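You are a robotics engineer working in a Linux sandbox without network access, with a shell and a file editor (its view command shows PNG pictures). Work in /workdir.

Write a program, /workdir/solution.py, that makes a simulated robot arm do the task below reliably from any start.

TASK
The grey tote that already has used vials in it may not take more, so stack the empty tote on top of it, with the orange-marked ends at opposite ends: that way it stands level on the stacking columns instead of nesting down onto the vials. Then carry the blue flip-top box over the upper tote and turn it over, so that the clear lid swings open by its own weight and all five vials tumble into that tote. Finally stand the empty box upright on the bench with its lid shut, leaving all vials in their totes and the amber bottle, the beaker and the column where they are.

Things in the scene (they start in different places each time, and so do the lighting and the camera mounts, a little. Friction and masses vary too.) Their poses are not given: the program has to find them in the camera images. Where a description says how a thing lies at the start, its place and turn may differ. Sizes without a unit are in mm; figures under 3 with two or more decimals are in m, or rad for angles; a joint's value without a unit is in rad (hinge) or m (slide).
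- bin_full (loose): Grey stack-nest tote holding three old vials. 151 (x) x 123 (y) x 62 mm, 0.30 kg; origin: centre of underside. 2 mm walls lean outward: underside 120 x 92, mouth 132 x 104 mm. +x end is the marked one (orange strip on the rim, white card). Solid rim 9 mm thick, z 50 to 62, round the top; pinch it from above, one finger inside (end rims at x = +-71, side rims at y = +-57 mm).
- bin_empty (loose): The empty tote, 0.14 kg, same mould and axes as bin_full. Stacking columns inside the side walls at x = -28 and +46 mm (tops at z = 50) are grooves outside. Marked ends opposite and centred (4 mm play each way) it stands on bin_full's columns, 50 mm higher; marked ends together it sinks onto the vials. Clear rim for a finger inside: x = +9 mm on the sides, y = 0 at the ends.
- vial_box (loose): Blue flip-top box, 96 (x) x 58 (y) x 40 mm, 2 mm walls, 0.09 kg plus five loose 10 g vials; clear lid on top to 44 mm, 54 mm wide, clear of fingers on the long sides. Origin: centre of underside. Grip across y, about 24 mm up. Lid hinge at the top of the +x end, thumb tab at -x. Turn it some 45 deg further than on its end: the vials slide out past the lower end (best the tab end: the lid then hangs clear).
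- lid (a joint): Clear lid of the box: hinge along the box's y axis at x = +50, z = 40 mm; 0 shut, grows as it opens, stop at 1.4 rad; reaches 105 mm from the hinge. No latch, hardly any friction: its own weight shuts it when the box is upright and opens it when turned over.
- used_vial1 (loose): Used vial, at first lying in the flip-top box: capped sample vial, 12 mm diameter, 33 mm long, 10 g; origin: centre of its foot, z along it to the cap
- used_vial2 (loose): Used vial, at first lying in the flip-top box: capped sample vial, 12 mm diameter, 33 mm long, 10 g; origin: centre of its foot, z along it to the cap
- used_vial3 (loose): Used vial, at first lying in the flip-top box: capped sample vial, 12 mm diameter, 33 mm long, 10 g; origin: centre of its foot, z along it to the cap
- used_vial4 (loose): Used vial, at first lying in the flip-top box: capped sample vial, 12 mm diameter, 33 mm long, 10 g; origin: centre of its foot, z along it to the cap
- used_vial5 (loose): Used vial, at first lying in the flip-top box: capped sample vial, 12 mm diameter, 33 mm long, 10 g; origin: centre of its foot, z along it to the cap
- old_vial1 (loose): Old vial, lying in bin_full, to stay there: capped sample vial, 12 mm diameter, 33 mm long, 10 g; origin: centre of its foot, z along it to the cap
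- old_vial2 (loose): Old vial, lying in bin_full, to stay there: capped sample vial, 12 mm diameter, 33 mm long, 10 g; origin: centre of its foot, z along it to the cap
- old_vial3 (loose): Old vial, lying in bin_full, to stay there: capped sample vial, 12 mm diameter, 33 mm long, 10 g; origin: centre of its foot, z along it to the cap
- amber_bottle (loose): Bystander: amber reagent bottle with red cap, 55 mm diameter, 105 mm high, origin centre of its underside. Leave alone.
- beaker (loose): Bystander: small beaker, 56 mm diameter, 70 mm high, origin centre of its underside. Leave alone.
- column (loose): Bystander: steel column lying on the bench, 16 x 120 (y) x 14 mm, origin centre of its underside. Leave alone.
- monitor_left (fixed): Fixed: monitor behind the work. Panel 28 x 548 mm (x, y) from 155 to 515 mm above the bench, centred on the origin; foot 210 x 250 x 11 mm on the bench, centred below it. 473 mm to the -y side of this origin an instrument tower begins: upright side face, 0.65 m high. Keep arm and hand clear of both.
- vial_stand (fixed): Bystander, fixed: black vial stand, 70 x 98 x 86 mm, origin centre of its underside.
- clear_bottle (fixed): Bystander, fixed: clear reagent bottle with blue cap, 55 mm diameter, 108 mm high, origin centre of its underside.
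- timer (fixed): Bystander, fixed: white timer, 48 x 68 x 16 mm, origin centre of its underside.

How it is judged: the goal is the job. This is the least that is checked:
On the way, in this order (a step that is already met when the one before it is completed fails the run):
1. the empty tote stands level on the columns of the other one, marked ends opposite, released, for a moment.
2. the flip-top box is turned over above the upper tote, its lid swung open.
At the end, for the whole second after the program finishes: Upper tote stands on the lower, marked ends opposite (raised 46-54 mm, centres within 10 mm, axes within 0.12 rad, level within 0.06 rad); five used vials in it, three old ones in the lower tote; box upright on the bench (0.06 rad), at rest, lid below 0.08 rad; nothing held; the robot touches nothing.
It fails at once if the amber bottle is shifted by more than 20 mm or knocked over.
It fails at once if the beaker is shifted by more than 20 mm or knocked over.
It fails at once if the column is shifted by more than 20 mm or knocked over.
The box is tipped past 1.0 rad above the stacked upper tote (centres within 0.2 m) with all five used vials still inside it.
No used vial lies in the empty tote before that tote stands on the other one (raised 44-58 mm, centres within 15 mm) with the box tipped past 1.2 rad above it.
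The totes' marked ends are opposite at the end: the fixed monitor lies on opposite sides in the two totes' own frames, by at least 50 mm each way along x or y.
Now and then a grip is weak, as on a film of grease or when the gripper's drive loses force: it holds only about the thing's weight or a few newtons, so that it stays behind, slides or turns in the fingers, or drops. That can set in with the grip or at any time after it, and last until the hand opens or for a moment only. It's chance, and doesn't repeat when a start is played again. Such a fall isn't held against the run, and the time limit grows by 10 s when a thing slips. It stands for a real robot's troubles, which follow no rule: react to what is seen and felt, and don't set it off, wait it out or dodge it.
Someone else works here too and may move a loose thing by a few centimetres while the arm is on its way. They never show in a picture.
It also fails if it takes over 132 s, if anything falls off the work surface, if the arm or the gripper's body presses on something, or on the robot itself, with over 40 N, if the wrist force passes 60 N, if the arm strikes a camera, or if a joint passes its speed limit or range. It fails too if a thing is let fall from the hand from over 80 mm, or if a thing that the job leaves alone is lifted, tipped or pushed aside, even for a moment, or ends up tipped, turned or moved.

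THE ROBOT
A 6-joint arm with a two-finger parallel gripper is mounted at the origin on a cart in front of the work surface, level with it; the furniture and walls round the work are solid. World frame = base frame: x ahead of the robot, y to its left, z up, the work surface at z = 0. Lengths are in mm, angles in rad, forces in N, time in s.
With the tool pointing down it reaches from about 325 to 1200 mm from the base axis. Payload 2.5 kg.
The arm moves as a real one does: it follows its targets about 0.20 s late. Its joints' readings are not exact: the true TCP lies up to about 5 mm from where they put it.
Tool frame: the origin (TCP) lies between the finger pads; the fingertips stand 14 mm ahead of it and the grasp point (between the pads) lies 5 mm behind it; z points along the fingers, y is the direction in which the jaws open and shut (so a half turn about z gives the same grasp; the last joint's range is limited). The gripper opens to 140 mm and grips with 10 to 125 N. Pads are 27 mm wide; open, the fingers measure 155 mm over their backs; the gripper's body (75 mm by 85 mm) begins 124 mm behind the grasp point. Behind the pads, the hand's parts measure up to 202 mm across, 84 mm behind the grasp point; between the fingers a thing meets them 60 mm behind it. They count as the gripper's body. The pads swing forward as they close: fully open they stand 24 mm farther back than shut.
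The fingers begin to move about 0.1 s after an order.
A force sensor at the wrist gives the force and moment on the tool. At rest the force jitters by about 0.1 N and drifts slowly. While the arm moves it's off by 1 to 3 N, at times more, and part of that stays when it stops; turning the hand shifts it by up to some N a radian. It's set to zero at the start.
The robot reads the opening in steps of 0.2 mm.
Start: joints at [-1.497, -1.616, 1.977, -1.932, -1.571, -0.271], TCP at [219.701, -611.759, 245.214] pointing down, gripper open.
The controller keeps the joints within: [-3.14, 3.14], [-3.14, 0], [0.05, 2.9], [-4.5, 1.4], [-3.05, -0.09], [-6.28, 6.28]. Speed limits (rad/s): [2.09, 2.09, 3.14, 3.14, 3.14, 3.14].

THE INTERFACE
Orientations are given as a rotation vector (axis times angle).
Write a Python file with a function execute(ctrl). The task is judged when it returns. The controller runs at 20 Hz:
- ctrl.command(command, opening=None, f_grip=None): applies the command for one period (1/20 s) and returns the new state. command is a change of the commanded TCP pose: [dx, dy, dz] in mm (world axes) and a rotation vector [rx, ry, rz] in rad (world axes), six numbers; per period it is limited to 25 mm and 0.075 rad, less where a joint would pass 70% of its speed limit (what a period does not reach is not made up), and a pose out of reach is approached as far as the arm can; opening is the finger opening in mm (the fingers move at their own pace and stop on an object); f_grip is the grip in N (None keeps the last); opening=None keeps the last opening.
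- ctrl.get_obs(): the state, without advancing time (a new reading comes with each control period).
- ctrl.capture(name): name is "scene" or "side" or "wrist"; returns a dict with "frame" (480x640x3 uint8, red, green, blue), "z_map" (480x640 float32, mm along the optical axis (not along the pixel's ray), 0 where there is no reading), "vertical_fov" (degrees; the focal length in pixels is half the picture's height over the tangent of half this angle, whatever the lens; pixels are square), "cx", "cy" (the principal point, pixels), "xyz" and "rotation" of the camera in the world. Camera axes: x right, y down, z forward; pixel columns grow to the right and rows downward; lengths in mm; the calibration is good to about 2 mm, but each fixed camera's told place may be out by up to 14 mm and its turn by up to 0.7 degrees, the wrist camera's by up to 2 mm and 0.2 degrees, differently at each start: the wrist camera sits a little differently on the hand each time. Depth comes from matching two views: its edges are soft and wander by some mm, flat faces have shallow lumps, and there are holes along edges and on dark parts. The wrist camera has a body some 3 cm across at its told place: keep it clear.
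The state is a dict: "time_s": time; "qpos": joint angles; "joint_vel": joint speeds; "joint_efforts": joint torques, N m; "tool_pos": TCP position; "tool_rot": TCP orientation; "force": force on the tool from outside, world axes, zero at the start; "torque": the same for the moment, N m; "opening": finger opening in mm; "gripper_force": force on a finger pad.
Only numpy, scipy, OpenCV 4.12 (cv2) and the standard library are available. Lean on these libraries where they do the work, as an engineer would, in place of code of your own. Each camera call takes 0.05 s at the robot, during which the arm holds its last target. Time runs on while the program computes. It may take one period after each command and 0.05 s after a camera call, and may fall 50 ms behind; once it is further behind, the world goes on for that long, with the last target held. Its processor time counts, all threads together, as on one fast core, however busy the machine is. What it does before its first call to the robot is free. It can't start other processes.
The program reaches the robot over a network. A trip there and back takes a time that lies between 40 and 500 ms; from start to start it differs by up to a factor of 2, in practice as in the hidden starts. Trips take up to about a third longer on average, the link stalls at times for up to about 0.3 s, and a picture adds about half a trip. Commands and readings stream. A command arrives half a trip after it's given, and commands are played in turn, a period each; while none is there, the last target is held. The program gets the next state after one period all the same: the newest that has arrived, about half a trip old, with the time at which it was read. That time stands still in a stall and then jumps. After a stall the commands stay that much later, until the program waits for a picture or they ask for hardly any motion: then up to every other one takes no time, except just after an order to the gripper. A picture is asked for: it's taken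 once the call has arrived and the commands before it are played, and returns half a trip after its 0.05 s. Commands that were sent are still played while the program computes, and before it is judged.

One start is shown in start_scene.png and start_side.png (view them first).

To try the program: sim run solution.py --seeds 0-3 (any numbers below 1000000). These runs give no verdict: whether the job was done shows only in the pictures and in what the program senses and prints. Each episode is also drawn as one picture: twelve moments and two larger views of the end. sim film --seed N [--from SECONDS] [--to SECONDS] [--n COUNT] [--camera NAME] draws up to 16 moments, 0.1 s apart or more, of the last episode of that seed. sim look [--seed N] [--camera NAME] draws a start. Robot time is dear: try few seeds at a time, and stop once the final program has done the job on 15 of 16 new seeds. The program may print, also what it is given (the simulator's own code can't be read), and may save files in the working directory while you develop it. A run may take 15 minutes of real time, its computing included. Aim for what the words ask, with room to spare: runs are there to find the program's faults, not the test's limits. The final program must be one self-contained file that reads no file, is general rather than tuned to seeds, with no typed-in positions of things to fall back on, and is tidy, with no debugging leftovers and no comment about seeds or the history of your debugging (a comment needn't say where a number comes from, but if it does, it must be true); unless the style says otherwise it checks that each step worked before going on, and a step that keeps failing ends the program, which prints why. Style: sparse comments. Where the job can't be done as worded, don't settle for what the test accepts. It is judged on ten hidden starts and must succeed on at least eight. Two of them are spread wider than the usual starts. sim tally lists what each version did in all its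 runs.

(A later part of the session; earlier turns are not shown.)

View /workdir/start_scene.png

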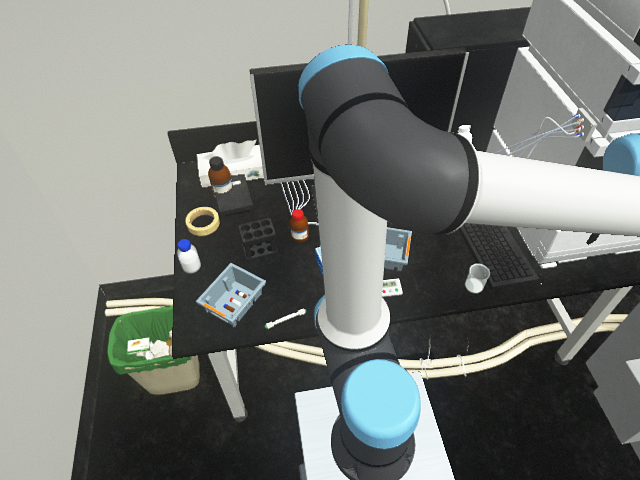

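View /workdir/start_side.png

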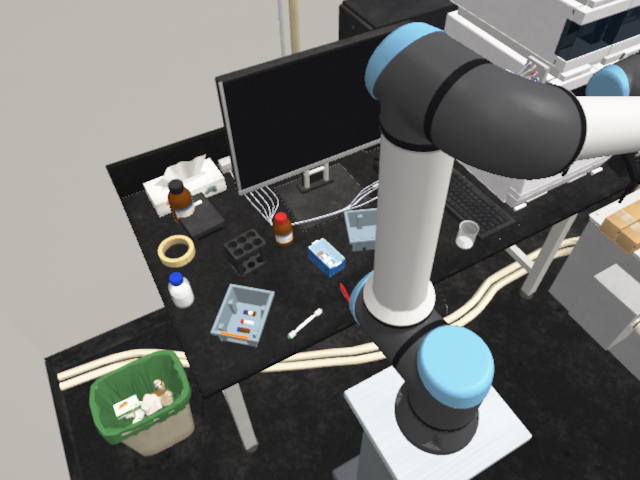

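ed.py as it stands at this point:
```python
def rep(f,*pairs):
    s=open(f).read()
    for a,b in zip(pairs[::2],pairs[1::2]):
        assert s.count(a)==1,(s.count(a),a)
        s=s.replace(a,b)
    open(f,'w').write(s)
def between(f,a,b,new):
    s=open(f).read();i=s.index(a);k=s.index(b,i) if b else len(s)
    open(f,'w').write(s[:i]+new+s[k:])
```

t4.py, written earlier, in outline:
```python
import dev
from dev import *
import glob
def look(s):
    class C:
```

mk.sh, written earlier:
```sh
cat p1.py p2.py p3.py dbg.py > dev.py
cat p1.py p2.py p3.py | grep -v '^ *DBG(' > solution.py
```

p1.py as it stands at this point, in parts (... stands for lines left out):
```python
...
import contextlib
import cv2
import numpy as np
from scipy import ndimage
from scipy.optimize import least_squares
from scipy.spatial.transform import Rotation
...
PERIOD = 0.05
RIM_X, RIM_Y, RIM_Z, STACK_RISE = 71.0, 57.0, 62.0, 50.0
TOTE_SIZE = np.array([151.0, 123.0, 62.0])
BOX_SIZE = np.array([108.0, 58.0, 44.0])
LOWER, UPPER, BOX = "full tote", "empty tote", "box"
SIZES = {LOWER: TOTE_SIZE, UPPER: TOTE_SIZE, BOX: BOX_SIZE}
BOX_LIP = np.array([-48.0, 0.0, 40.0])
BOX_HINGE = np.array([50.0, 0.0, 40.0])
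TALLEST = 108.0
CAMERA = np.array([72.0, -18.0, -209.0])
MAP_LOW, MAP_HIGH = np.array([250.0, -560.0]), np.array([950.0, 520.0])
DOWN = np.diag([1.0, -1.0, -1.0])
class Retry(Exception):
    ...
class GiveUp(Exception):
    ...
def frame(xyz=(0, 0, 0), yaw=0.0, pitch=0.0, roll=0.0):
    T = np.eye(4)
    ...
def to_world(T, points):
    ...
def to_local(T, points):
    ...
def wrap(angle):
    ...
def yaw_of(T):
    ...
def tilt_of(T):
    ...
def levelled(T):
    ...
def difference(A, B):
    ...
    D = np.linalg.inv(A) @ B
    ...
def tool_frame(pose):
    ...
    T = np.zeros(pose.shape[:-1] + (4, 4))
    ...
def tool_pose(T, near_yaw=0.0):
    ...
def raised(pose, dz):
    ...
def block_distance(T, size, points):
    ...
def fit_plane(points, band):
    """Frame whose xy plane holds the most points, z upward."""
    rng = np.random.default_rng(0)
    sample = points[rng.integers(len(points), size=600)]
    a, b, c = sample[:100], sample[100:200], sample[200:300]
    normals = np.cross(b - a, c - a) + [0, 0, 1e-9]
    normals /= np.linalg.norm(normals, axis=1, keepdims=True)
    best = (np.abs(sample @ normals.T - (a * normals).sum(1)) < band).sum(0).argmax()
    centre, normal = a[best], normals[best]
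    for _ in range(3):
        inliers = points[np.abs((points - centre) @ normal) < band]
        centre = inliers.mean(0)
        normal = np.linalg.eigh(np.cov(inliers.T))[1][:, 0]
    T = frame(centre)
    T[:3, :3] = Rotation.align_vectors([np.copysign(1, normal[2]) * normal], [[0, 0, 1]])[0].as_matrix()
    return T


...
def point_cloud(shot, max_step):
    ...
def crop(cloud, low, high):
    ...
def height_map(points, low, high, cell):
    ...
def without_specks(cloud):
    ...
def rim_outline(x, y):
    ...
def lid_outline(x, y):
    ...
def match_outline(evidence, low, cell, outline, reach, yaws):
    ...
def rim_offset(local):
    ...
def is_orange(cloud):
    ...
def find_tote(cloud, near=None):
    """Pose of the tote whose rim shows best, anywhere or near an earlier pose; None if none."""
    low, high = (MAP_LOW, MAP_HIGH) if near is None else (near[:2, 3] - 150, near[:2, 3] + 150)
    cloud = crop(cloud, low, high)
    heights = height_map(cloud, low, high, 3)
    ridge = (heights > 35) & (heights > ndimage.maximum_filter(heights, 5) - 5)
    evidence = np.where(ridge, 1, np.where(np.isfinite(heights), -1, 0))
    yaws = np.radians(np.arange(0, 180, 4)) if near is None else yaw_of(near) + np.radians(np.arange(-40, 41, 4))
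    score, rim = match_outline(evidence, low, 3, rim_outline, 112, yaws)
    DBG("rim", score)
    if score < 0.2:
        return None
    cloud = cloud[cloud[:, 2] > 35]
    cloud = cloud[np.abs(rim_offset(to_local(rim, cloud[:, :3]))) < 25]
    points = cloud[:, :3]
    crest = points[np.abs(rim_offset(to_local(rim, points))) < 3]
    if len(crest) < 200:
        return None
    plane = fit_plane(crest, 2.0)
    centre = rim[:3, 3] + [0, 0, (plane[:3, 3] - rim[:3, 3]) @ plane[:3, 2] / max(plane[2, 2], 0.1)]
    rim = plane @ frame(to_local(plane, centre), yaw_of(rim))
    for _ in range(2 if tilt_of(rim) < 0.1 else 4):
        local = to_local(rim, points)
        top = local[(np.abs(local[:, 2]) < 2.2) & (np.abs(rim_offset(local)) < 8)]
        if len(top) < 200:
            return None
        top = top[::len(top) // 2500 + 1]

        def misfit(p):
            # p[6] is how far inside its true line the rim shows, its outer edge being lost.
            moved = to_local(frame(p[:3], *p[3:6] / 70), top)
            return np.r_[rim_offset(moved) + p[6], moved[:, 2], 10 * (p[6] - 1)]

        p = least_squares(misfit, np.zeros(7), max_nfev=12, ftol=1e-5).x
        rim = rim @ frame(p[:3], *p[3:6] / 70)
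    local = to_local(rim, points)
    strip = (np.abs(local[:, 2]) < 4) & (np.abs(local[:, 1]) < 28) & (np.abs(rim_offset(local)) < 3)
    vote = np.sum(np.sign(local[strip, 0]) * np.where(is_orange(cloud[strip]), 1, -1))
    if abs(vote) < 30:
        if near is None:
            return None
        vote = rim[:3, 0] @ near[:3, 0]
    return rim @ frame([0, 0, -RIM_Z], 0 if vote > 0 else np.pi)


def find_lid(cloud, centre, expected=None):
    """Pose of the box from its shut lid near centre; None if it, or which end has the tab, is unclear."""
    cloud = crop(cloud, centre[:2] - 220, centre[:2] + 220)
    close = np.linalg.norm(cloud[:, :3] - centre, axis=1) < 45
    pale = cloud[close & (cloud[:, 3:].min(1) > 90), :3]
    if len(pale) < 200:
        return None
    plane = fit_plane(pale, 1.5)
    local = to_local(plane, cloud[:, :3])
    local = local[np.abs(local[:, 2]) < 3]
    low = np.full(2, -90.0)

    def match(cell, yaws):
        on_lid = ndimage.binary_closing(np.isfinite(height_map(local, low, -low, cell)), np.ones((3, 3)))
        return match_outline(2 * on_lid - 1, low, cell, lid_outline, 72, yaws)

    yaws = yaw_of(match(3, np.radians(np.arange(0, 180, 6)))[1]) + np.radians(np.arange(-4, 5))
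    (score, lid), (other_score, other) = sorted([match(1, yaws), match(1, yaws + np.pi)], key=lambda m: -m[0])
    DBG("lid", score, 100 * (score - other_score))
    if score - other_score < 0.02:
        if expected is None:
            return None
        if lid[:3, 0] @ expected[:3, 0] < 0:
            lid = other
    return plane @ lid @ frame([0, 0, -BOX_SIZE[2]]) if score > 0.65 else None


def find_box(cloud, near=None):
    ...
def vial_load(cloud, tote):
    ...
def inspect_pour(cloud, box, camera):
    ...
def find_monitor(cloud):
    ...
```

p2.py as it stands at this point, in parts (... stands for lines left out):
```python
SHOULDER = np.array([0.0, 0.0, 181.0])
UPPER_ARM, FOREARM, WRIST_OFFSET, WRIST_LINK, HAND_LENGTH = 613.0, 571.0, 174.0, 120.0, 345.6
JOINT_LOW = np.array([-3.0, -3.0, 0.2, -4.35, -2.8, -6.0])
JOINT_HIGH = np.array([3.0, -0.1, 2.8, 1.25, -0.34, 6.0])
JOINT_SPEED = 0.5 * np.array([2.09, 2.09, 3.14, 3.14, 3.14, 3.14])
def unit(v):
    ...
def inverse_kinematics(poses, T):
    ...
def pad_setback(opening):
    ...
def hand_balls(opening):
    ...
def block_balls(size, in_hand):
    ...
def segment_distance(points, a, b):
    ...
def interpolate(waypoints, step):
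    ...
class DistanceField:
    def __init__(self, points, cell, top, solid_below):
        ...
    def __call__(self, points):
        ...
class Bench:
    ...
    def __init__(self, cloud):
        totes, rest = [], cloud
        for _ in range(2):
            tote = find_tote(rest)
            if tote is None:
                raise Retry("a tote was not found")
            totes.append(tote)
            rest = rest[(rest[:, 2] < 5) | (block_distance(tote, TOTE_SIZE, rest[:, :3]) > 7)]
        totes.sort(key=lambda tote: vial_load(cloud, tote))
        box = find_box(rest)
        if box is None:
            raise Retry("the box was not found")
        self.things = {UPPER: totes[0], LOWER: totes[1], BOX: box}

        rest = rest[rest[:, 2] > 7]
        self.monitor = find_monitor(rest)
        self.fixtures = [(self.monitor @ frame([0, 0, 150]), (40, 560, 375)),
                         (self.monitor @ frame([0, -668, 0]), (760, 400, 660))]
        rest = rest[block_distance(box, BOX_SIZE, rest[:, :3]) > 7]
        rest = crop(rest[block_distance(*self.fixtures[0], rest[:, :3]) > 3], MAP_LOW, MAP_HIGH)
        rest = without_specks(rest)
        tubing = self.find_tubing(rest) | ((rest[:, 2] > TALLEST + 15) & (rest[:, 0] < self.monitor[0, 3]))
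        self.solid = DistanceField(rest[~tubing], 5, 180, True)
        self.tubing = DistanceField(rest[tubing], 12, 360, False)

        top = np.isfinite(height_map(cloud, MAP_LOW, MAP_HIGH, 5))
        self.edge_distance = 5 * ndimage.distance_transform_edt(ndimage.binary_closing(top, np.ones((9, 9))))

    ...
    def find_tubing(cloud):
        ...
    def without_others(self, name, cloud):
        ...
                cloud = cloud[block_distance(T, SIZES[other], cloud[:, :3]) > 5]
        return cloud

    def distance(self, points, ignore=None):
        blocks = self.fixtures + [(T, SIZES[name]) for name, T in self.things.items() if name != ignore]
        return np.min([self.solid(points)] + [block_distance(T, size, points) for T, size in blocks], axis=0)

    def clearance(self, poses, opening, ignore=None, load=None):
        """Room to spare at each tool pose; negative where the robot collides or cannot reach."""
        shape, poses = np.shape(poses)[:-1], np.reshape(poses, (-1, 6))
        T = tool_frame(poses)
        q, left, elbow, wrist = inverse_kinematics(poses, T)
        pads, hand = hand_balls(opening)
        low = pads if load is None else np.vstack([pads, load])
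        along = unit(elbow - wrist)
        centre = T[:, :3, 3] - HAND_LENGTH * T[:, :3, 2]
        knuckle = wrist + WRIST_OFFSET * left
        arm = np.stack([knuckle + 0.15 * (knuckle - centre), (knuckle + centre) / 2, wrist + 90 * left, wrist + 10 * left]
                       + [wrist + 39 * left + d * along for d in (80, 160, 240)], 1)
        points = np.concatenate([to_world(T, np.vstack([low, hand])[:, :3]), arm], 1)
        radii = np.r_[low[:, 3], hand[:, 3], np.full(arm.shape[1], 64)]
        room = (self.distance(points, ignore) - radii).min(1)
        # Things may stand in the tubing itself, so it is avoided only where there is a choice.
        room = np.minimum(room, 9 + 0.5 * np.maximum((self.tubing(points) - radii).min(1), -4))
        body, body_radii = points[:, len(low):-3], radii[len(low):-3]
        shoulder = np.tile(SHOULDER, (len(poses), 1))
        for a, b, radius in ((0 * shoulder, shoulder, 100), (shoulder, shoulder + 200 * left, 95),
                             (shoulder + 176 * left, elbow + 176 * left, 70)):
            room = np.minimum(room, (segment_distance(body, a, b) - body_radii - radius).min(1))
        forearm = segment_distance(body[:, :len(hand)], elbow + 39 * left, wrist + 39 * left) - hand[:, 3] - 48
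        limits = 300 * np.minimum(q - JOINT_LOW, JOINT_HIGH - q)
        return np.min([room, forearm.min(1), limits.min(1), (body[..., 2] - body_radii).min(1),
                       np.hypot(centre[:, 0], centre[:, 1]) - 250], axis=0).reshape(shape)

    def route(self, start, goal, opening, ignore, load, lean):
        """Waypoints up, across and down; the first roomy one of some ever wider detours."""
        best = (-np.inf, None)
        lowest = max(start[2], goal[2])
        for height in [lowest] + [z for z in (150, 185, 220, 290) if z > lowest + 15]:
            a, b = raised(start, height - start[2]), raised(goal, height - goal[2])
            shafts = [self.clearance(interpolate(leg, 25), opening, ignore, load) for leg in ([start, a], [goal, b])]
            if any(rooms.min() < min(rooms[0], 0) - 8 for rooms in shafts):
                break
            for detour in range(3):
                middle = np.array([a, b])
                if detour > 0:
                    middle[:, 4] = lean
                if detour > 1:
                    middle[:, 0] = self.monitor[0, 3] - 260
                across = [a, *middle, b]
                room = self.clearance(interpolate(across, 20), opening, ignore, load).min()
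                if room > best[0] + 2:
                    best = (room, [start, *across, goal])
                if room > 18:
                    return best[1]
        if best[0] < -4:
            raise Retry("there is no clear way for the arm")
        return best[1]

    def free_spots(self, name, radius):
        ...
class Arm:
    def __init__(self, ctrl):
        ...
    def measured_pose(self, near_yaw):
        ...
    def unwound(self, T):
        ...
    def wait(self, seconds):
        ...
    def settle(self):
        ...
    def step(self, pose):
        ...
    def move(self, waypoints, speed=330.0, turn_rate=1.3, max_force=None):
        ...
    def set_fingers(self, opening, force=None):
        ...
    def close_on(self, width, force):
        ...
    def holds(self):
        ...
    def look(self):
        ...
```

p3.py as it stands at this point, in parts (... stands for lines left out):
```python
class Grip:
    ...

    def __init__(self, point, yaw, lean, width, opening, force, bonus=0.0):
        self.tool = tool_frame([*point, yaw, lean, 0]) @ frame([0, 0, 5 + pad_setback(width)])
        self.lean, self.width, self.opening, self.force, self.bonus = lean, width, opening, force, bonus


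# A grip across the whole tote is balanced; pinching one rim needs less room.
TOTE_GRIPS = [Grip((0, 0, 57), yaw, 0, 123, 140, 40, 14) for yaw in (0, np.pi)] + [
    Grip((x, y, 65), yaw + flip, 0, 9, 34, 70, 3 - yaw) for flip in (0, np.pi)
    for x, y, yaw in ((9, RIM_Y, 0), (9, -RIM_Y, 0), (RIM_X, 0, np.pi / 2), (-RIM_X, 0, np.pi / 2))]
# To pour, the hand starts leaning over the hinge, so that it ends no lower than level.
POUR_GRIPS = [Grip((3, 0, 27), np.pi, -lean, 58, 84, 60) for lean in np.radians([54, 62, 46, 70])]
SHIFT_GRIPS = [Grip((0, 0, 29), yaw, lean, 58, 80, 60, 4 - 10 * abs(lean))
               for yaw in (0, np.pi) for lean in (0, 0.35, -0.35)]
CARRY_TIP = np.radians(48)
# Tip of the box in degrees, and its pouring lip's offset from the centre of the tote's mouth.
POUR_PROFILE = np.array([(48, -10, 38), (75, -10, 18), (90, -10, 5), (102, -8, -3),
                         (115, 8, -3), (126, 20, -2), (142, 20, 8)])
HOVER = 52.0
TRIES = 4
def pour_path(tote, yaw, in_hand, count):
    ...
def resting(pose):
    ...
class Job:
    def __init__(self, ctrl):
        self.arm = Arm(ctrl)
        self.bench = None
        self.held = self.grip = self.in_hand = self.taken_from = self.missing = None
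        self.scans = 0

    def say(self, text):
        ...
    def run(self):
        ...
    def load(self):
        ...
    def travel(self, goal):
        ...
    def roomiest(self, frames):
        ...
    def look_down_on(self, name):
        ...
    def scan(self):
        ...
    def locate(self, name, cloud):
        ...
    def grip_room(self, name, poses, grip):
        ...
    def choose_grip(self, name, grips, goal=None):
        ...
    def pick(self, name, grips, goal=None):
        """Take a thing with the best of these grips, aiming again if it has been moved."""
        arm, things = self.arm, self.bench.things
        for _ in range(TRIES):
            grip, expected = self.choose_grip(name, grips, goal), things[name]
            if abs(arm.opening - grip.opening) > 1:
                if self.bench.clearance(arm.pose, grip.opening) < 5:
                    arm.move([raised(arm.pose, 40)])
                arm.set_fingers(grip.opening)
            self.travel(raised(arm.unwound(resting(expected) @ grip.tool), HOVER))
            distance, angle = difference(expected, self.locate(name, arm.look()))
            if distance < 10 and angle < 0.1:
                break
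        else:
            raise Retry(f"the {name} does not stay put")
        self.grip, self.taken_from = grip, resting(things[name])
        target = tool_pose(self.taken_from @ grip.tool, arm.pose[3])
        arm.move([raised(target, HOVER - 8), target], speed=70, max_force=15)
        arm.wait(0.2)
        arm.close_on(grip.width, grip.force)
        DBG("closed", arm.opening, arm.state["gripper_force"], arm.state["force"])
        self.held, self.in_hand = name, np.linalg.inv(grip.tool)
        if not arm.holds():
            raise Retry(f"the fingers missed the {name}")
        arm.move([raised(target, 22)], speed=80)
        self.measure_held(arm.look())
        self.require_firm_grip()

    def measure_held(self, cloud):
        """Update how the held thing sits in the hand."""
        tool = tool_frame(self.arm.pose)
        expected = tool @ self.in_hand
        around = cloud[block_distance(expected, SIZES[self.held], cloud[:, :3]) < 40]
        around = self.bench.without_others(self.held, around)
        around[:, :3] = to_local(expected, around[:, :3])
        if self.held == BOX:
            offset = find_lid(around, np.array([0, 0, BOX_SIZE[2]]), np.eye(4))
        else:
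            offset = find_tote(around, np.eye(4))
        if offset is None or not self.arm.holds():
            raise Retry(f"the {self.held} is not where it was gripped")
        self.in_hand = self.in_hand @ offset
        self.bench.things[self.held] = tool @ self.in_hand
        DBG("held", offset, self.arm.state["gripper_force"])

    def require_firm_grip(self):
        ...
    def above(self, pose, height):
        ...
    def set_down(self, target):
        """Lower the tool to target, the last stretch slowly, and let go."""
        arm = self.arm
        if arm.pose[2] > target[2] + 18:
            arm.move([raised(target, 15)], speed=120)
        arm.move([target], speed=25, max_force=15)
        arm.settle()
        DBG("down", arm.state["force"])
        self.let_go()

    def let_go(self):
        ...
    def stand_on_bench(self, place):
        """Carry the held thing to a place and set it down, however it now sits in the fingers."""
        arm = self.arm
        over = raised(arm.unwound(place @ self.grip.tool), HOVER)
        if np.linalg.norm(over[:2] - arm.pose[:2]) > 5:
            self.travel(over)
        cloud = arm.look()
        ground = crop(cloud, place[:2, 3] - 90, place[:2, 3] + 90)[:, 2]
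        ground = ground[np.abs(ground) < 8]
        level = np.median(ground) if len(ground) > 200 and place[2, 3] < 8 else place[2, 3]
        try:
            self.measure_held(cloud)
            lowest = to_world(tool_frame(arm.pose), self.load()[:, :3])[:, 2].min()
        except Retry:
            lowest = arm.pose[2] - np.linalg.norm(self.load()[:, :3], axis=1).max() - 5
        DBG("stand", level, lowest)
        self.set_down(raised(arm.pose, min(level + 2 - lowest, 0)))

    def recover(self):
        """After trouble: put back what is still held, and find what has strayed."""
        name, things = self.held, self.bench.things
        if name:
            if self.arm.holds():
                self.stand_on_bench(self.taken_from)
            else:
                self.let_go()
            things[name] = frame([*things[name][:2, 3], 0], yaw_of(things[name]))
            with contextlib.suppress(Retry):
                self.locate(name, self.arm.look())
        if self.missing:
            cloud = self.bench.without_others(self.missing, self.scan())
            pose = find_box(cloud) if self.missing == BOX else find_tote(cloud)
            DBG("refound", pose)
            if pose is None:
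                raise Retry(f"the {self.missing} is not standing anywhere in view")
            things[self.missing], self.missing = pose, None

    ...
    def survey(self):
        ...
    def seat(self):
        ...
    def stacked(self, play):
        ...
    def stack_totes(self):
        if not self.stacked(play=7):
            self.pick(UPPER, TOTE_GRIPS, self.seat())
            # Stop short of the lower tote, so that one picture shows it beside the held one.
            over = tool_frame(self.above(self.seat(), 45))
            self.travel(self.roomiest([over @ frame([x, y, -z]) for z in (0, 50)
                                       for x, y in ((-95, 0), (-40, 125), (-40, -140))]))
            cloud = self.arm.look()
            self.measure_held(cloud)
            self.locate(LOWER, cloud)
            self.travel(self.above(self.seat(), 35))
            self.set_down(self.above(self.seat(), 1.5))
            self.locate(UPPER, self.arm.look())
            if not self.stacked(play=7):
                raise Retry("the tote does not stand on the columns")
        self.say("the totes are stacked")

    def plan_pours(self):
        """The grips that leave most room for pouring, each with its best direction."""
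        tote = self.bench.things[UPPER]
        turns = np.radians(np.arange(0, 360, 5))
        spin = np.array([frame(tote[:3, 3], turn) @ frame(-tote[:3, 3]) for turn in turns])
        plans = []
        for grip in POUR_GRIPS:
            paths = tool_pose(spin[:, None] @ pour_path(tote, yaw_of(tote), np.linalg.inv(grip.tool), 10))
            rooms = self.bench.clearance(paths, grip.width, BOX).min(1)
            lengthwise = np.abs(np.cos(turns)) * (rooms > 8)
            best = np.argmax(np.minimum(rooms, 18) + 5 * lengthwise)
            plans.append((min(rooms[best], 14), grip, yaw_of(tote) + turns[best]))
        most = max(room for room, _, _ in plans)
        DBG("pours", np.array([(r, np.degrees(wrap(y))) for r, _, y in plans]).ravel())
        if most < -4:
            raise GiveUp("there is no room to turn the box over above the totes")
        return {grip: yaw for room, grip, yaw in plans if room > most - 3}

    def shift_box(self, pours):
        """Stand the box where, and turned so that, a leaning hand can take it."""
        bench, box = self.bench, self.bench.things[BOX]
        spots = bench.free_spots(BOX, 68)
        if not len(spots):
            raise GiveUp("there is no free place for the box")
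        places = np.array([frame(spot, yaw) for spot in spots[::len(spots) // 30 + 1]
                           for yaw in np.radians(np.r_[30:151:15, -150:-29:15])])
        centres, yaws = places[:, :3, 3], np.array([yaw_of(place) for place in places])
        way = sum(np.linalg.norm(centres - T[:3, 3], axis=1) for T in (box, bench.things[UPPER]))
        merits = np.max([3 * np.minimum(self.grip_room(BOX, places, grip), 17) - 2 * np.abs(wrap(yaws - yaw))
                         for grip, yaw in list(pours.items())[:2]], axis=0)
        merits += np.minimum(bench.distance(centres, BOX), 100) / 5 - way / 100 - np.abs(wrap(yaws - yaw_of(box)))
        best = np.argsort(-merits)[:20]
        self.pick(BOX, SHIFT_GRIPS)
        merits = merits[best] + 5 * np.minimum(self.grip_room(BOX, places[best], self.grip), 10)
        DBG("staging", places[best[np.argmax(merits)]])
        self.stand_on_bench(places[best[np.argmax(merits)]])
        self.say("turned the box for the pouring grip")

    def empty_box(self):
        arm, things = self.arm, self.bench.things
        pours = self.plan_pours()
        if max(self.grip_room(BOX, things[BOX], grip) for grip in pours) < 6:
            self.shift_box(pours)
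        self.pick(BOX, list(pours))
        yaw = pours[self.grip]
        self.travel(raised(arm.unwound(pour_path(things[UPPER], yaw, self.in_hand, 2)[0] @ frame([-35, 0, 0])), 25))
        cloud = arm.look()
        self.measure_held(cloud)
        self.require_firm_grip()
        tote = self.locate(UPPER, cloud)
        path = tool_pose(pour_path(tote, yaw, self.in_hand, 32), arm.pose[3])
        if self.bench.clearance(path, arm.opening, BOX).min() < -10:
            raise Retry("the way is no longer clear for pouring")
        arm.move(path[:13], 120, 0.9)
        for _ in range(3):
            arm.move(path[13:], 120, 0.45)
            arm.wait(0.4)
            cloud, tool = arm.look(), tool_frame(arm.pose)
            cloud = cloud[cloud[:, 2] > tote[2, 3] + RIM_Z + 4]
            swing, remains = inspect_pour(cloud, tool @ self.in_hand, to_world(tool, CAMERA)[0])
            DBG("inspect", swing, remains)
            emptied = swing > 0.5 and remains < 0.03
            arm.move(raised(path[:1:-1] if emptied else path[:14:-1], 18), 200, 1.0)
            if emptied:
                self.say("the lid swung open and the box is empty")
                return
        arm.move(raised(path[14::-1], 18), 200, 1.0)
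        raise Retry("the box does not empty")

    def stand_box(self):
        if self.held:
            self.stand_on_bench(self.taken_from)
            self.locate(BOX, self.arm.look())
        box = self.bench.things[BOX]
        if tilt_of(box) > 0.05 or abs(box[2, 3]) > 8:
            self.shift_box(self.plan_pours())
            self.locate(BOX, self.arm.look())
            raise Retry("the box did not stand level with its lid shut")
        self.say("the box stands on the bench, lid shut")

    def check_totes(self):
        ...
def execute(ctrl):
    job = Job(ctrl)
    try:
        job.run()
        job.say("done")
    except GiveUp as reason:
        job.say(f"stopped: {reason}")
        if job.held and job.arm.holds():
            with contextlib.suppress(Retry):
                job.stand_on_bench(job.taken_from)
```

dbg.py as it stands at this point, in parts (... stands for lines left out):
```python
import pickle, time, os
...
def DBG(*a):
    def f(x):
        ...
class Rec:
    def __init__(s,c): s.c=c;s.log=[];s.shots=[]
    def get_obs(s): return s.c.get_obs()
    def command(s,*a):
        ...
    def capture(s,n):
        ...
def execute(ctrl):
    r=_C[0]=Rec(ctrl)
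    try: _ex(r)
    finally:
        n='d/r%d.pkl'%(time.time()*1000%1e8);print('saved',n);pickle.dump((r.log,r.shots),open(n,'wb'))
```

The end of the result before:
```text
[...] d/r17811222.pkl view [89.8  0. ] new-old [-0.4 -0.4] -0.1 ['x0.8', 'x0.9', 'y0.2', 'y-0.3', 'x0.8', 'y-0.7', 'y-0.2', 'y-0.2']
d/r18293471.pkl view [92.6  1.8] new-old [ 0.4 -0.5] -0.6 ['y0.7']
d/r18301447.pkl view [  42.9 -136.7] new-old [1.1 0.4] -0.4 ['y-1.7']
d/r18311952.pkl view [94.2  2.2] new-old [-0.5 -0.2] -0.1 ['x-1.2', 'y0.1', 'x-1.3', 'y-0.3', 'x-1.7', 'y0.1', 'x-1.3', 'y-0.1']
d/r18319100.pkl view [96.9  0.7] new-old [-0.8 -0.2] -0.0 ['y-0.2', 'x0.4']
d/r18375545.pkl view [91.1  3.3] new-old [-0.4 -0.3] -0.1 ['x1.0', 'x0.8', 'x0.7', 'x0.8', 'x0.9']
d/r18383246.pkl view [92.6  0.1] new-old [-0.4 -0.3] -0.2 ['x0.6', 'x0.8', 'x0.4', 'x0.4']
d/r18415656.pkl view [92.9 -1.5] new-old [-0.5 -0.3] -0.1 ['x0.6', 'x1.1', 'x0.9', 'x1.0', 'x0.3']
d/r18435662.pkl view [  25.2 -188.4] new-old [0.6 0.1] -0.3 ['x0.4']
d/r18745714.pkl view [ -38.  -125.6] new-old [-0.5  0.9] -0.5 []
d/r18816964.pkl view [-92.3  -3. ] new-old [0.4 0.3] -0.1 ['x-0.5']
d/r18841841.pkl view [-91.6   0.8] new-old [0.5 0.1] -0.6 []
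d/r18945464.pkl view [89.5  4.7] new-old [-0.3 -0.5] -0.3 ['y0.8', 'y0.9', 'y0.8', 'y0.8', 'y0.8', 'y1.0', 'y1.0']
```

```bash
cd /workdir; python3 - <<'E'
from ed import *
rep('p1.py','''    if score - other_score < 0.02:
        if expected is None:
            return None
        if lid[:3, 0] @ expected[:3, 0] < 0:
            lid = other
    return plane @ lid @ frame([0, 0, -BOX_SIZE[2]]) if score > 0.65 else None
''','''    if score < 0.72 or (expected is None and score - other_score < 0.007):
        return None
    if expected is not None and score - other_score < 0.015 and lid[:3, 0] @ expected[:3, 0] < 0:
        lid = other
    return plane @ lid @ frame([0, 0, -BOX_SIZE[2]])
''','if score < 0.2:','if score < (0.3 if near is None else 0.2):',
'''    local = to_local(rim, points)
    strip''','''    if rim[2, 3] < RIM_Z - 10 and near is None:
        return None
    local = to_local(rim, points)
    strip''')
rep('p2.py','tote = find_tote(rest)','tote = find_tote(rest[rest[:, 2] < RIM_Z + 8])',
'ignore=None, load=None):','ignore=None, load=None, tubing_room=9):','room, 9 + 0.5 *','room, tubing_room + 0.5 *',
'20), opening, ignore, load).min()','20), opening, ignore, load, 19).min()',
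'''                if room > best[0] + 2:
                    best = (room, [start, *across, goal])
                if room > 18:
                    return best[1]
''','''                if room > 18:
                    return [start, *across, goal]
                if room > best[0] + 2:
                    best = (room, [start, *across, goal])
            if best[0] > 16:
                break
''')
rep('p3.py','123, 140, 40, 14','123, 140, 16, 14','9, 34, 70, 3 - yaw','9, 34, 45, 3 - yaw',
'''POUR_GRIPS = [Grip((3, 0, 27), np.pi, -lean, 58, 84, 60) for lean in np.radians([54, 62, 46, 70])]''',
'''POUR_GRIPS = [Grip((1, 0, 27), np.pi, -np.radians(lean), 58, 84, 20, bonus)
              for lean, bonus in ((54, 2), (62, 2), (46, 1), (70, 0))]''','58, 80, 60, 4','58, 80, 20, 4',
'''        self.held = self.grip = self.in_hand = self.taken_from = self.missing = None
''','''        self.held = self.grip = self.in_hand = self.missing = None
        self.homes = {}
''','''        self.grip, self.taken_from = grip, resting(things[name])
        target = tool_pose(self.taken_from @ grip.tool, arm.pose[3])
''','''        if name not in self.homes or (things[name][2, 3] < 6 and tilt_of(things[name]) < 0.04):
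            self.homes[name] = levelled(things[name])
        target = tool_pose(resting(things[name]) @ grip.tool, arm.pose[3])
''','self.held, self.in_hand = name, np','self.held, self.grip, self.in_hand = name, grip, np',
'''                self.stand_on_bench(self.taken_from)
            else''','''                self.stand_on_bench(self.homes[name])
            else''','self.stand_on_bench(self.taken_from)','self.stand_on_bench(self.homes[BOX])','job.taken_from','job.homes[job.held]',
' and place[2, 3] < 8 else',' else',
'''            self.travel(self.above(self.seat(), 35))
            self.set_down(self.above(self.seat(), 1.5))
''','''            self.travel(self.above(self.seat(), 35))
            self.measure_held(self.arm.look())
            self.set_down(self.above(self.seat(), 2.5))
''','''        if arm.pose[2] > target[2] + 18:
            arm.move([raised(target, 15)], speed=120)
''','''        if arm.pose[2] > target[2] + 18:
            arm.move([raised(target, arm.pose[2] - target[2]), raised(target, 15)], speed=120)
''','for _ in range(3):\n            arm.move(path[13:]','for _ in range(2):\n            arm.move(path[13:]')
rep('dbg.py',"pickle.dump((r.log,r.shots)","pickle.dump((r.log,r.shots[:26])")
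E
sh mk.sh; sed -i '/radial distortion/,$d' t4.py; OMP_NUM_THREADS=1 python3 t4.py | grep pkl; sim run dev.py --seeds 11,13,15 > o.txt; grep -v -E " rim | lid 0|rooms|drawn" o.txt; sim tally | tail -2
```

```text
d/b217096665.pkl -143 [('rim', 0.91), ('rim', 0.78), ('lid', 0.96, 2.5)] 66.8
d/b217097355.pkl 165 [('rim', 0.83), ('rim', 0.72), ('lid', 0.97, 2.76)] 66.8
d/b217097441.pkl 141 [('rim', 0.88), ('rim', 0.69), ('lid', 0.97, 3.48)] 66.8
d/r17781884.pkl 133 [('rim', 0.86), ('rim', 0.84), ('lid', 0.94, 2.64)] 66.8
d/r17811222.pkl -154 [('rim', 0.88), ('rim', 0.85), ('lid', 0.97, 3.86)] 66.8
d/r18293471.pkl 176 [('rim', 0.88), ('rim', 0.82), ('lid', 0.96, 2.6)] 66.8
d/r18301447.pkl 165 [('rim', 0.86), ('rim', 0.69), ('lid', 0.97, 2.45)] 66.8
d/r18311952.pkl -143 [('rim', 0.95), ('rim', 0.8), ('lid', 0.97, 3.19)] 66.8
d/r18319100.pkl -179 [('rim', 0.86), ('rim', 0.85), ('lid', 0.95, 2.99)] 66.8
d/r18375545.pkl 141 [('rim', 0.82), ('rim', 0.7), ('lid', 0.97, 3.0)] 66.8
d/r18383246.pkl 154 [('rim', 0.87), ('rim', 0.76), ('lid', 0.97, 2.54)] 66.8
d/r18415656.pkl 133 [('rim', 0.83), ('rim', 0.81), ('lid', 0.96, 3.24)] 66.8
d/r18435662.pkl 152 [('rim', 0.78), ('rim', 0.66), ('lid', 0.95, 3.1)] 66.8
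d/r18745714.pkl 145 [('rim', 0.91), ('rim', 0.74), ('lid', 0.95, 2.19)] 66.8
d/r18816964.pkl 128 [('rim', 0.89), ('rim', 0.78), ('lid', 0.97, 2.38)] 66.8
d/r18841841.pkl -140 [('rim', 0.92), ('rim', 0.74), ('lid', 0.97, 4.73)] 66.8
d/r18945464.pkl -117 [('rim', 0.79), ('rim', 0.73), ('lid', 0.98, 4.71)] 66.8
seed 11: ran (59.93 s, 1.27 s of it while the program computed)
  peaks (forces smoothed over 0.04 s; joint_speed as a share of its limit): {'wrist_N': 6.11, 'joint_speed': 0.5}
  printed:
       6.3 s  found both totes and the box
       #10.3 locate empty tote [520.5 -66.   -0.8 103.9   0.1  -0.2] [1.02, 0.0]
       #12.8 closed 122.44 17.16 [-0.9  0.9  6.1]
       #14.3 held [-0.6  0.1 -0.9  0.1  0.1 -0.2] 19.43
       #17.6 held [-0.1  0.4  0.3  0.4  0.   0. ] 19.46
       #17.6 locate full tote [ 512.  -311.8   -0.9 -168.8    0.2    0. ] [1.83, 0.0]
       #20.2 held [-0.1 -0.1  1.8 -0.4 -0.   0. ] 19.47
       #22.4 down [-0.9  0.1 -0.8]
       #24.5 locate empty tote [ 512.5 -311.9   49.2   11.    -0.3   -0.1] [2.44, 0.01]
      24.5 s  the totes are stacked
       #24.5 pours [14.  36.  14.  46.   7.3 36.  14.  36. ]
       #29.0 locate box [498.9 386.3  -3.1 146.   -0.1  -0.5] [4.53, 0.02]
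       #31.4 closed 57.63 19.89 [-0.7  0.   1.5]
       #32.9 held [-0.7 -0.4 -0.6  0.  -0.1 -0.3] 20.11
       #37.7 held [ 1.   1.2 -0.7 -2.   0.2  0.2] 20.27
       #37.7 locate empty tote [ 513.4 -310.3   48.6   11.    -0.4   -0. ] [1.96, 0.0]
       #43.2 inspect 0.78 0.0
      45.4 s  the lid swung open and the box is empty
       #50.0 held [-0.8 -0.8  1.7  2.   0.  -0.1] 21.4
       #50.0 stand -2.48 49.15
       #52.2 down [-0.   0.2 -0.9]
       #54.3 locate box [498.8 386.6  -3.1 146.   -0.1  -0.5] [2.94, 0.01]
      54.3 s  the box stands on the bench, lid shut
       #58.3 locate empty tote [ 508.4 -313.2   49.9   11.    -0.2   -0.4] [5.87, 0.01]
      58.3 s  about 5.0 vials by volume lie in the upper tote
      58.3 s  done
    saved d/r19430495.pkl
seed 13: ran (61.55 s, 1.52 s of it while the program computed)
  peaks (forces smoothed over 0.04 s; joint_speed as a share of its limit): {'wrist_N': 5.68, 'joint_speed': 0.5}; upsets: ['bin_empty was moved 32 mm at 9.0 s']
  printed:
       6.3 s  found both totes and the box
       #10.2 locate empty tote [532.3 166.7   0.6 164.4   0.4  -0.2] [32.26, 0.0]
       #11.6 locate empty tote [532.1 166.2   0.8 164.4   0.4  -0.1] [0.63, 0.0]
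       #14.2 closed 122.44 17.27 [-0.9  0.   5.3]
       #15.7 held [-0.4  0.5 -1.   0.2  0.5 -0.2] 19.45
       #19.0 held [ 0.6 -0.   0.4  0.1  0.  -0. ] 19.47
       #19.0 locate full tote [ 559.6 -260.1    1.2  -91.9   -0.4    0.4] [2.08, 0.0]
       #20.9 held [-0.4  0.1  0.4 -0.1 -0.   0. ] 19.47
       #23.2 down [ 0.1 -0.4 -1.2]
       #25.5 locate empty tote [ 560.  -260.4   50.8   88.1    0.2   -0.3] [2.84, 0.01]
      25.5 s  the totes are stacked
       #25.5 pours [ 13.8  43.1  12.9  43.1   6.8  43.1  12.1 -66.9]
       #30.6 locate box [ 549.2  -41.1    0.3 -140.     0.2    0.2] [2.89, 0.0]
       #33.2 closed 57.63 20.07 [-0.1 -0.1  1.8]
       #34.8 held [-0.1  0.9 -0.6  0.   0.2  0.1] 20.11
       #40.0 held [-0.9 -0.6  0.2  0.   0.1  0.2] 20.23
       #40.0 locate empty tote [ 561.1 -258.5   50.7   88.2    0.    -0.3] [2.19, 0.0]
       #45.6 inspect 0.87 0.0
      47.8 s  the lid swung open and the box is empty
       #52.8 held [ 0.8 -0.5  1.4 -0.   0.4 -0.4] 22.36
       #52.8 stand 0.52 52.71
       #55.0 down [ 0.1 -0.5 -1.1]
       #57.1 locate box [ 550.3  -41.4    0.2 -140.     0.2    0.1] [3.17, 0.01]
      57.1 s  the box stands on the bench, lid shut
       #59.9 locate empty tote [ 561.5 -261.    50.7   88.    -0.1   -0.4] [2.54, 0.0]
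      59.9 s  about 4.9 vials by volume lie in the upper tote
      59.9 s  done
    saved d/r19429280.pkl
seed 15: ran (112.43 s, 2.37 s of it while the program computed)
  peaks (forces smoothed over 0.04 s; joint_speed as a share of its limit): {'wrist_N': 5.67, 'joint_speed': 0.37}
  printed:
       6.6 s  found both totes and the box
       #11.7 locate empty tote [ 491.4 -283.4    1.5  -72.2   -0.3    0.4] [1.97, 0.0]
       #14.2 closed 122.44 17.53 [-0.8  1.1  5. ]
       #15.9 held [ 0.6  2.1 -4.1  0.1 -0.5  0.1] 25.36
       #19.1 held [ 0.  -1.2  0.2 -0.4  0.  -0. ] 25.38
       #19.1 locate full tote [ 542.    18.3    2.1 -173.8    0.2   -0.1] [5.19, 0.0]
       #21.2 held [-0.3  1.4  0.2  0.3  0.   0.1] 25.38
       #23.5 down [-0.2  0.2 -1.5]
       #25.9 locate empty tote [542.3  18.6  51.6   6.2  -0.3   0.1] [3.05, 0.01]
      25.9 s  the totes are stacked
       #25.9 pours [14.  51.2 14.  51.2 14.  51.2 14.  51.2]
       #29.4 locate box [ 464.1  269.8    1.2 -117.     0.2    0.1] [6.75, 0.01]
       #32.3 closed 57.29 20.21 [-0.7 -0.4  3.5]
       #33.9 held [-0.  -1.3 -0.8  1.   0.2  0.2] 20.25
       #33.9 staging [430. 260.   0.  60.   0.   0.]
       #38.5 held [-1.1  0.9  0.3  0.   0.   0. ] 20.25
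       #38.5 stand 1.47 51.17
       #40.7 down [ 0.1 -0.1 -1.5]
      42.1 s  turned the box for the pouring grip
       #44.9 locate box [433.1 260.8  -1.7  61.   -0.5  -0.3] [6.69, 0.01]
       #47.4 closed 57.63 19.9 [-0.4 -0.   1.8]
       #49.1 held [-1.3 -1.4 -0.7  2.  -0.5 -0.1] 20.1
       #52.3 held [ 0.1  0.9  0.3 -0.   0.2 -0. ] 20.59
       #52.3 locate empty tote [545.8  16.2  50.9   6.   -0.7   0.2] [4.31, 0.01]
      52.3 s  empty_box: the way is no longer clear for pouring
       #55.3 held [ 0.3 -1.2  0.7 -0.  -0.1  0. ] 20.61
       #55.3 stand -0.94 50.07
       #57.8 down [ 0.  -0.3 -1.5]
       #60.3 locate box [435.5 259.3  -1.8  61.   -0.4  -0.2] [2.25, 0.04]
       #60.3 pours [14. 51. 14. 51. 14. 51. 14. 51.]
       #62.1 locate box [436.3 258.9  -1.8  60.   -0.5  -0.3] [0.92, 0.02]
       #64.7 closed 57.63 19.91 [ 0.  -0.   2.5]
       #66.4 held [-1.4 -1.6 -0.5  3.  -0.6 -0.1] 20.13
       #69.6 held [ 0.1  1.   0.1 -1.   0.2 -0. ] 20.26
       #69.6 locate empty tote [545.9  16.1  50.8   6.   -0.7   0.1] [0.17, 0.0]
      69.6 s  empty_box: the way is no longer clear for pouring
       #72.8 held [ 0.3 -0.4  0.5  0.  -0.2 -0. ] 20.27
       #72.8 stand -0.89 49.71
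       #75.3 down [-0.  -0.2 -1.7]
       #77.6 locate box [438.4 256.9  -1.8  60.   -0.5  -0.2] [2.57, 0.04]
       #77.6 pours [14. 51. 14. 51. 14. 51. 14. 51.]
       #79.4 locate box [438.3 256.5  -1.8  60.   -0.5  -0.4] [0.47, 0.0]
       #82.0 closed 57.63 19.89 [-0.6 -0.1  2.6]
       #83.7 held [-0.4 -1.5 -0.5  2.  -0.5 -0.1] 20.12
       #86.9 held [0.  1.1 0.1 0.  0.2 0.1] 20.26
       #86.9 locate empty tote [545.8  16.2  50.8   6.1  -0.7   0.1] [0.12, 0.0]
      86.9 s  empty_box: the way is no longer clear for pouring
       #90.0 held [ 0.4 -1.5  1.2  0.  -0.3 -0.2] 20.27
       #90.0 stand -0.88 50.36
       #92.3 down [ 0.1 -0.1 -1.8]
       #94.7 locate box [441.1 254.7  -1.8  60.   -0.5  -0.3] [2.27, 0.04]
       #94.7 pours [14.  51.1 14.  51.1 14.  51.1 14.  51.1]
       #96.4 locate box [441.3 255.6  -1.8  60.   -0.4  -0.3] [0.85, 0.0]
       #99.0 closed 57.63 19.93 [-0.1  0.1  1.6]
       #100.7 held [-1.5 -1.7 -0.7  2.  -0.5 -0.2] 20.12
       #103.9 held [0.1 0.9 0.4 0.  0.2 0.1] 20.26
       #103.9 locate empty tote [546.   16.2  50.8   6.   -0.7   0.1] [0.14, 0.0]
     103.9 s  empty_box: the way is no longer clear for pouring
     103.9 s  stopped: empty_box keeps failing: the way is no longer clear for pouring
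       #107.1 held [ 0.3 -1.3  0.8  0.  -0.2 -0.1] 20.27
       #107.1 stand -0.91 50.16
       #109.3 down [-0.1 -0.1 -1.7]
    saved d/r19509702.pkl
3 run
version 7, dev.py: 3 runs, on seeds 11,13,15; peak wrist force 6 N, highest fall 42 mm, largest shift of a thing to be left alone 0 mm
The program as it stands hasn't run.
```

```bash
cd /workdir; python3 - <<'E'
from ed import *
between('p3.py','    def plan_pours','    def shift_box','''    def pour_direction(self, in_hand, yaws):
        """The best of these directions to pour in, and the room it leaves."""
        tote = self.bench.things[UPPER]
        spin = np.array([frame(tote[:3, 3], yaw) @ frame(-tote[:3, 3]) for yaw in yaws])
        paths = tool_pose(spin[:, None] @ pour_path(tote, 0, in_hand, 16))
        rooms = self.bench.clearance(paths, BOX_SIZE[1], BOX).min(1)
        lengthwise = np.abs(np.cos(yaws - yaw_of(tote))) * (rooms > 6)
        best = np.argmax(np.minimum(rooms, 20) + 5 * lengthwise)
        DBG("pour", np.degrees(wrap(yaws[best])), rooms[best])
        return yaws[best], rooms[best]

    def plan_pours(self):
        """The grips that leave most room for pouring, each with its direction."""
        yaws = np.radians(np.arange(0, 360, 5))
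        plans = {grip: self.pour_direction(np.linalg.inv(grip.tool), yaws) for grip in POUR_GRIPS}
        most = max(room for _, room in plans.values())
        if most < -4:
            raise GiveUp("there is no room to turn the box over above the totes")
        return {grip: yaw for grip, (yaw, room) in plans.items() if room > min(most, 14) - 3}

''')
rep('p3.py','''        path = tool_pose(pour_path(tote, yaw, self.in_hand, 32), arm.pose[3])
        if self.bench.clearance(path, arm.opening, BOX).min() < -10:
            raise Retry("the way is no longer clear for pouring")
''','''        yaw, room = self.pour_direction(self.in_hand, yaw + np.radians(np.arange(-14, 15, 2)))
        if room < -10:
            raise Retry("the way is no longer clear for pouring")
        path = tool_pose(pour_path(tote, yaw, self.in_hand, 32), arm.pose[3])
''','''        self.in_hand = self.in_hand @ offset
''','''        if self.held == BOX:
            # The flat pads let the box slide and turn only in their own plane.
            offset = frame(offset[:3, 3] * [1, 0, 1], 0, np.arctan2(offset[0, 2], offset[2, 2]))
        self.in_hand = self.in_hand @ offset
''','if offset is None or not','if offset is None or offset[1, 1] < 0 or not')
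E
sh mk.sh; cat > t8.py <<'E'
from t4 import *
log,S=pickle.load(open('d/r19509702.pkl','rb'));C=[look(s) for s in S[:3]]
b=Bench(crop(np.vstack(C),MAP_LOW,MAP_HIGH));T=b.things[UPPER]=frame([545.8,16.2,50.9],.105)
for g in POUR_GRIPS:
  for e in (0,.04): print(b.clearance(tool_pose(pour_path(T,np.radians(51),np.linalg.inv(g.tool)@frame(yaw=e),32)),57.6,BOX).round())
E
python3 t8.py; sim run dev.py --seeds 15-20 > o.txt; grep -v -E " rim | lid 0|rooms|drawn|locate|closed|down|stand " o.txt; sim tally | tail -2
```

```text
[45. 45. 45. 45. 44. 43. 42. 42. 41. 39. 38. 36. 35. 33. 31. 30. 28. 27. 26. 26. 26. 26. 26. 26. 26. 26. 27. 28. 26. 24. 23. 23.]
[44. 44. 44. 44. 43. 42. 41. 40. 39. 38. 37. 35. 33. 32. 30. 29. 27. 26. 24. 25. 25. 25. 25. 25. 25. 25. 26. 27. 29. 30. 29. 29.]
[44. 44. 44. 45. 45. 44. 43. 42. 41. 40. 38. 37. 35. 33. 31. 30. 28. 26. 25. 25. 25. 25. 25. 25. 25. 25. 25. 27. 28. 29. 30. 29.]
[38. 43. 43. 43. 44. 43. 42. 41. 40. 39. 37. 35. 34. 32. 30. 28. 27. 25. 24. 24. 24. 24. 24. 24. 24. 24. 24. 26. 27. 28. 29. 30.]
[45. 45. 44. 44. 43. 43. 42. 41. 40. 39. 38. 36. 35. 33. 31. 30. 29. 28. 26. 27. 27. 27. 27. 28. 28. 25. 20. 18. 18. 19. 21. 22.]
[44. 44. 43. 43. 42. 41. 41. 40. 39. 38. 37. 35. 33. 32. 30. 29. 28. 26. 25. 26. 26. 26. 26. 27. 27. 27. 25. 24. 24. 25. 26. 23.]
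[18. 30. 43. 44. 44. 44. 43. 43. 42. 41. 39. 37. 36. 34. 31. 30. 28. 26. 25. 25. 25. 25. 25. 25. 24. 24. 24. 26. 27. 28. 29. 30.]
[ 8. 20. 32. 43. 43. 42. 42. 42. 41. 40. 38. 36. 34. 32. 30. 29. 27. 25. 24. 24. 24. 24. 23. 23. 23. 23. 23. 25. 26. 27. 28. 29.]
seed 15: ran (73.44 s, 1.55 s of it while the program computed)
  peaks (forces smoothed over 0.04 s; joint_speed as a share of its limit): {'wrist_N': 5.67, 'joint_speed': 0.49}
  printed:
       6.6 s  found both totes and the box
       #15.9 held [ 0.6  2.3 -0.9  0.3 -0.3  0.4] 19.56
       #19.1 held [ 0.  -0.8  0.1 -0.3 -0.   0. ] 19.59
       #21.1 held [-0.3  0.9  0.3  0.3  0.   0. ] 19.59
      25.9 s  the totes are stacked
       #25.9 pour 50.0 21.06
       #25.9 pour 50.0 25.1
       #25.9 pour 55.0 22.73
       #25.9 pour 55.0 24.13
       #34.3 held [ 1.  -0.  -3.1  0.   0.2  0. ] 25.04
       #34.3 staging [430. 260.   0.  60.   0.   0.]
       #38.9 held [-1.  -0.   0.3  0.   0.   0. ] 25.04
      42.7 s  turned the box for the pouring grip
       #49.9 held [-1.4 -0.  -0.5  0.  -0.5  0. ] 20.12
       #53.2 held [ 1.  -0.   0.1  0.   0.2  0. ] 20.66
       #53.2 pour 50.0 20.04
       #58.9 inspect 0.84 0.0
      61.3 s  the lid swung open and the box is empty
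       #64.4 held [-1.2 -0.   1.1  0.   0.4  0. ] 22.09
      69.0 s  the box stands on the bench, lid shut
      71.8 s  about 5.5 vials by volume lie in the upper tote
      71.8 s  done
    saved d/r19633504.pkl
seed 16: ran (68.31 s, 1.82 s of it while the program computed)
  peaks (forces smoothed over 0.04 s; joint_speed as a share of its limit): {'wrist_N': 6.55, 'joint_speed': 0.5}; upsets: ['bin_empty was moved 20 mm at 8.2 s']
  printed:
       6.0 s  found both totes and the box
       #14.7 held [-0.3 -0.9 -0.8 -0.   0.  -0.4] 19.46
       #18.4 held [ 0.6 -0.4  0.2  0.1 -0.   0. ] 19.48
       #20.2 held [-0.4  0.3  0.1 -0.1 -0.  -0. ] 19.48
      24.4 s  the totes are stacked
       #24.4 pour 20.0 25.47
       #24.4 pour 50.0 25.07
       #24.4 pour 20.0 21.49
       #24.4 pour -85.0 20.87
       #31.6 held [-0.2 -0.  -0.7  0.   0.3  0. ] 20.23
       #31.6 staging [510. -80.   0. 120.   0.   0.]
       #34.4 held [ 0.  -0.   0.2  0.   0.   0. ] 20.24
      37.7 s  turned the box for the pouring grip
       #44.5 held [ 0.2 -0.  -0.6  0.   0.   0. ] 20.11
       #48.3 held [ 0.  -0.   0.1  0.   0.4  0. ] 20.22
       #48.3 pour 20.0 23.21
       #53.8 inspect 0.89 0.0
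      56.2 s  the lid swung open and the box is empty
       #59.9 held [ 0.4 -0.   0.7  0.  -0.1  0. ] 22.0
      64.0 s  the box stands on the bench, lid shut
      66.7 s  about 4.8 vials by volume lie in the upper tote
      66.7 s  done
    saved d/r19622124.pkl
seed 17: ran (73.67 s, 1.8 s of it while the program computed)
  peaks (forces smoothed over 0.04 s; joint_speed as a share of its limit): {'wrist_N': 5.4, 'joint_speed': 0.49}
  printed:
       7.0 s  found both totes and the box
       #16.1 held [-1.2 -0.8 -1.  -0.1 -0.1 -0.2] 19.43
       #20.8 held [-0.4 -0.3  0.3  0.2 -0.   0. ] 19.44
       #22.9 held [ 0.9  0.4  0.4 -0.1  0.  -0. ] 19.44
      27.8 s  the totes are stacked
       #27.8 pour 95.0 22.87
       #27.8 pour 95.0 25.04
       #27.8 pour 95.0 22.18
       #27.8 pour -40.0 20.52
       #35.7 held [ 0.4 -0.  -0.7  0.   0.4  0. ] 20.21
       #35.7 staging [470. 300.   0. 105.   0.   0.]
       #38.7 held [-0.3 -0.   0.3  0.  -0.   0. ] 20.21
      42.4 s  turned the box for the pouring grip
       #50.0 held [-0.5 -0.  -0.4  0.  -0.2  0. ] 20.11
       #52.9 held [ 1.  -0.  -0.6  0.   0.3  0. ] 21.0
       #52.9 pour 95.0 23.46
       #58.9 inspect 0.85 0.0
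      61.0 s  the lid swung open and the box is empty
       #64.0 held [-0.8 -0.   1.4  0.   0.   0. ] 22.11
      69.0 s  the box stands on the bench, lid shut
      71.9 s  about 5.0 vials by volume lie in the upper tote
      71.9 s  done
    saved d/r19627767.pkl
seed 18: ran (74.64 s, 1.86 s of it while the program computed)
  peaks (forces smoothed over 0.04 s; joint_speed as a share of its limit): {'wrist_N': 5.25, 'joint_speed': 0.5}; upsets: ['bin_empty was moved 35 mm at 10.0 s']
  printed:
       6.3 s  found both totes and the box
       #16.6 held [-0.6 -0.4 -0.7 -0.2 -0.2 -0.3] 19.48
       #19.2 held [-0.5 -0.8  0.1  0.1  0.  -0. ] 19.51
       #21.2 held [ 0.6  0.8  0.2 -0.   0.   0. ] 19.51
      25.5 s  the totes are stacked
       #25.5 pour 35.0 24.45
       #25.5 pour 35.0 25.03
       #25.5 pour 45.0 20.02
       #25.5 pour 40.0 21.74
       #33.2 held [ 0.9  0.  -1.5  0.   0.3  0. ] 20.82
       #33.2 staging [470. 100.   0.  90.   0.   0.]
       #38.8 held [-0.1  0.   0.5  0.   0.   0. ] 20.82
      42.3 s  turned the box for the pouring grip
       #51.7 held [ 0.5 -0.  -0.6  0.  -0.2  0. ] 20.11
       #54.9 held [-0.9  0.   0.4  0.   0.2  0. ] 20.62
       #54.9 pour 35.0 23.48
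       #60.4 inspect 0.94 0.0
      62.8 s  the lid swung open and the box is empty
       #65.9 held [ 0.2 -0.   1.4  0.   0.   0. ] 22.22
      70.4 s  the box stands on the bench, lid shut
      73.0 s  about 5.1 vials by volume lie in the upper tote
      73.0 s  done
    saved d/r19633219.pkl
seed 19: ran (68.77 s, 1.7 s of it while the program computed)
  peaks (forces smoothed over 0.04 s; joint_speed as a share of its limit): {'wrist_N': 5.84, 'joint_speed': 0.5}
  printed:
       6.0 s  found both totes and the box
       #14.4 held [-1.3 -1.4 -1.  -0.1 -0.1 -0.2] 19.56
       #18.7 held [-1.6 -1.6  0.2 -0.1  0.  -0. ] 19.59
       #20.7 held [ 1.5  1.7  0.2  0.  -0.   0. ] 19.6
      24.9 s  the totes are stacked
       #24.9 pour -115.0 23.28
       #24.9 pour -130.0 23.36
       #24.9 pour -105.0 22.58
       #24.9 pour -140.0 24.24
       #32.1 held [-0.2  0.  -0.7  0.   0.2  0. ] 20.24
       #32.1 staging [ 530.   40.    0. -120.    0.    0.]
       #34.4 held [0.1 0.  0.1 0.  0.  0. ] 20.24
      37.8 s  turned the box for the pouring grip
       #46.7 held [ 1.1 -0.  -0.7  0.   0.2  0. ] 20.12
       #49.6 held [ 0.2 -0.  -0.2  0.   0.1  0. ] 20.39
       #49.6 pour -117.0 20.36
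       #55.0 inspect 0.9 0.0
      57.3 s  the lid swung open and the box is empty
       #60.1 held [ 0.1 -0.   1.9  0.   0.1  0. ] 21.99
      64.3 s  the box stands on the bench, lid shut
      67.2 s  about 5.1 vials by volume lie in the upper tote
      67.2 s  done
    saved d/r19716085.pkl
seed 20: ran (61.63 s, 1.68 s of it while the program computed)
  peaks (forces smoothed over 0.04 s; joint_speed as a share of its limit): {'wrist_N': 6.7, 'joint_speed': 0.5}; upsets: ['bin_empty was moved 26 mm at 10.4 s']
  printed:
       6.7 s  found both totes and the box
       #17.5 held [-0.8 -0.4 -0.8  0.3  0.3 -0.1] 19.44
       #20.5 held [ 0.2  0.6  0.2 -0.1  0.  -0. ] 19.46
       #22.6 held [ 0.  -0.6  0.2  0.1 -0.   0. ] 19.46
      27.4 s  the totes are stacked
       #27.4 pour 45.0 25.79
       #27.4 pour 45.0 25.15
       #27.4 pour 45.0 23.08
       #27.4 pour 45.0 24.2
       #36.4 held [-0.7 -0.  -0.4  0.  -0.1  0. ] 20.12
       #40.3 held [ 0.3 -0.   0.3  0.   0.   0. ] 20.32
       #40.3 pour 43.0 22.21
       #46.0 inspect 0.92 0.0
      48.4 s  the lid swung open and the box is empty
       #52.3 held [-0.  -0.   0.8  0.   0.2  0. ] 22.59
      57.1 s  the box stands on the bench, lid shut
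      60.0 s  about 4.9 vials by volume lie in the upper tote
      60.0 s  done
    saved d/r19708551.pkl
6 run
version 8, dev.py: 6 runs, on seeds 15-20; peak wrist force 7 N, highest fall 55 mm, largest shift of a thing to be left alone 0 mm
The program as it stands hasn't run.
```

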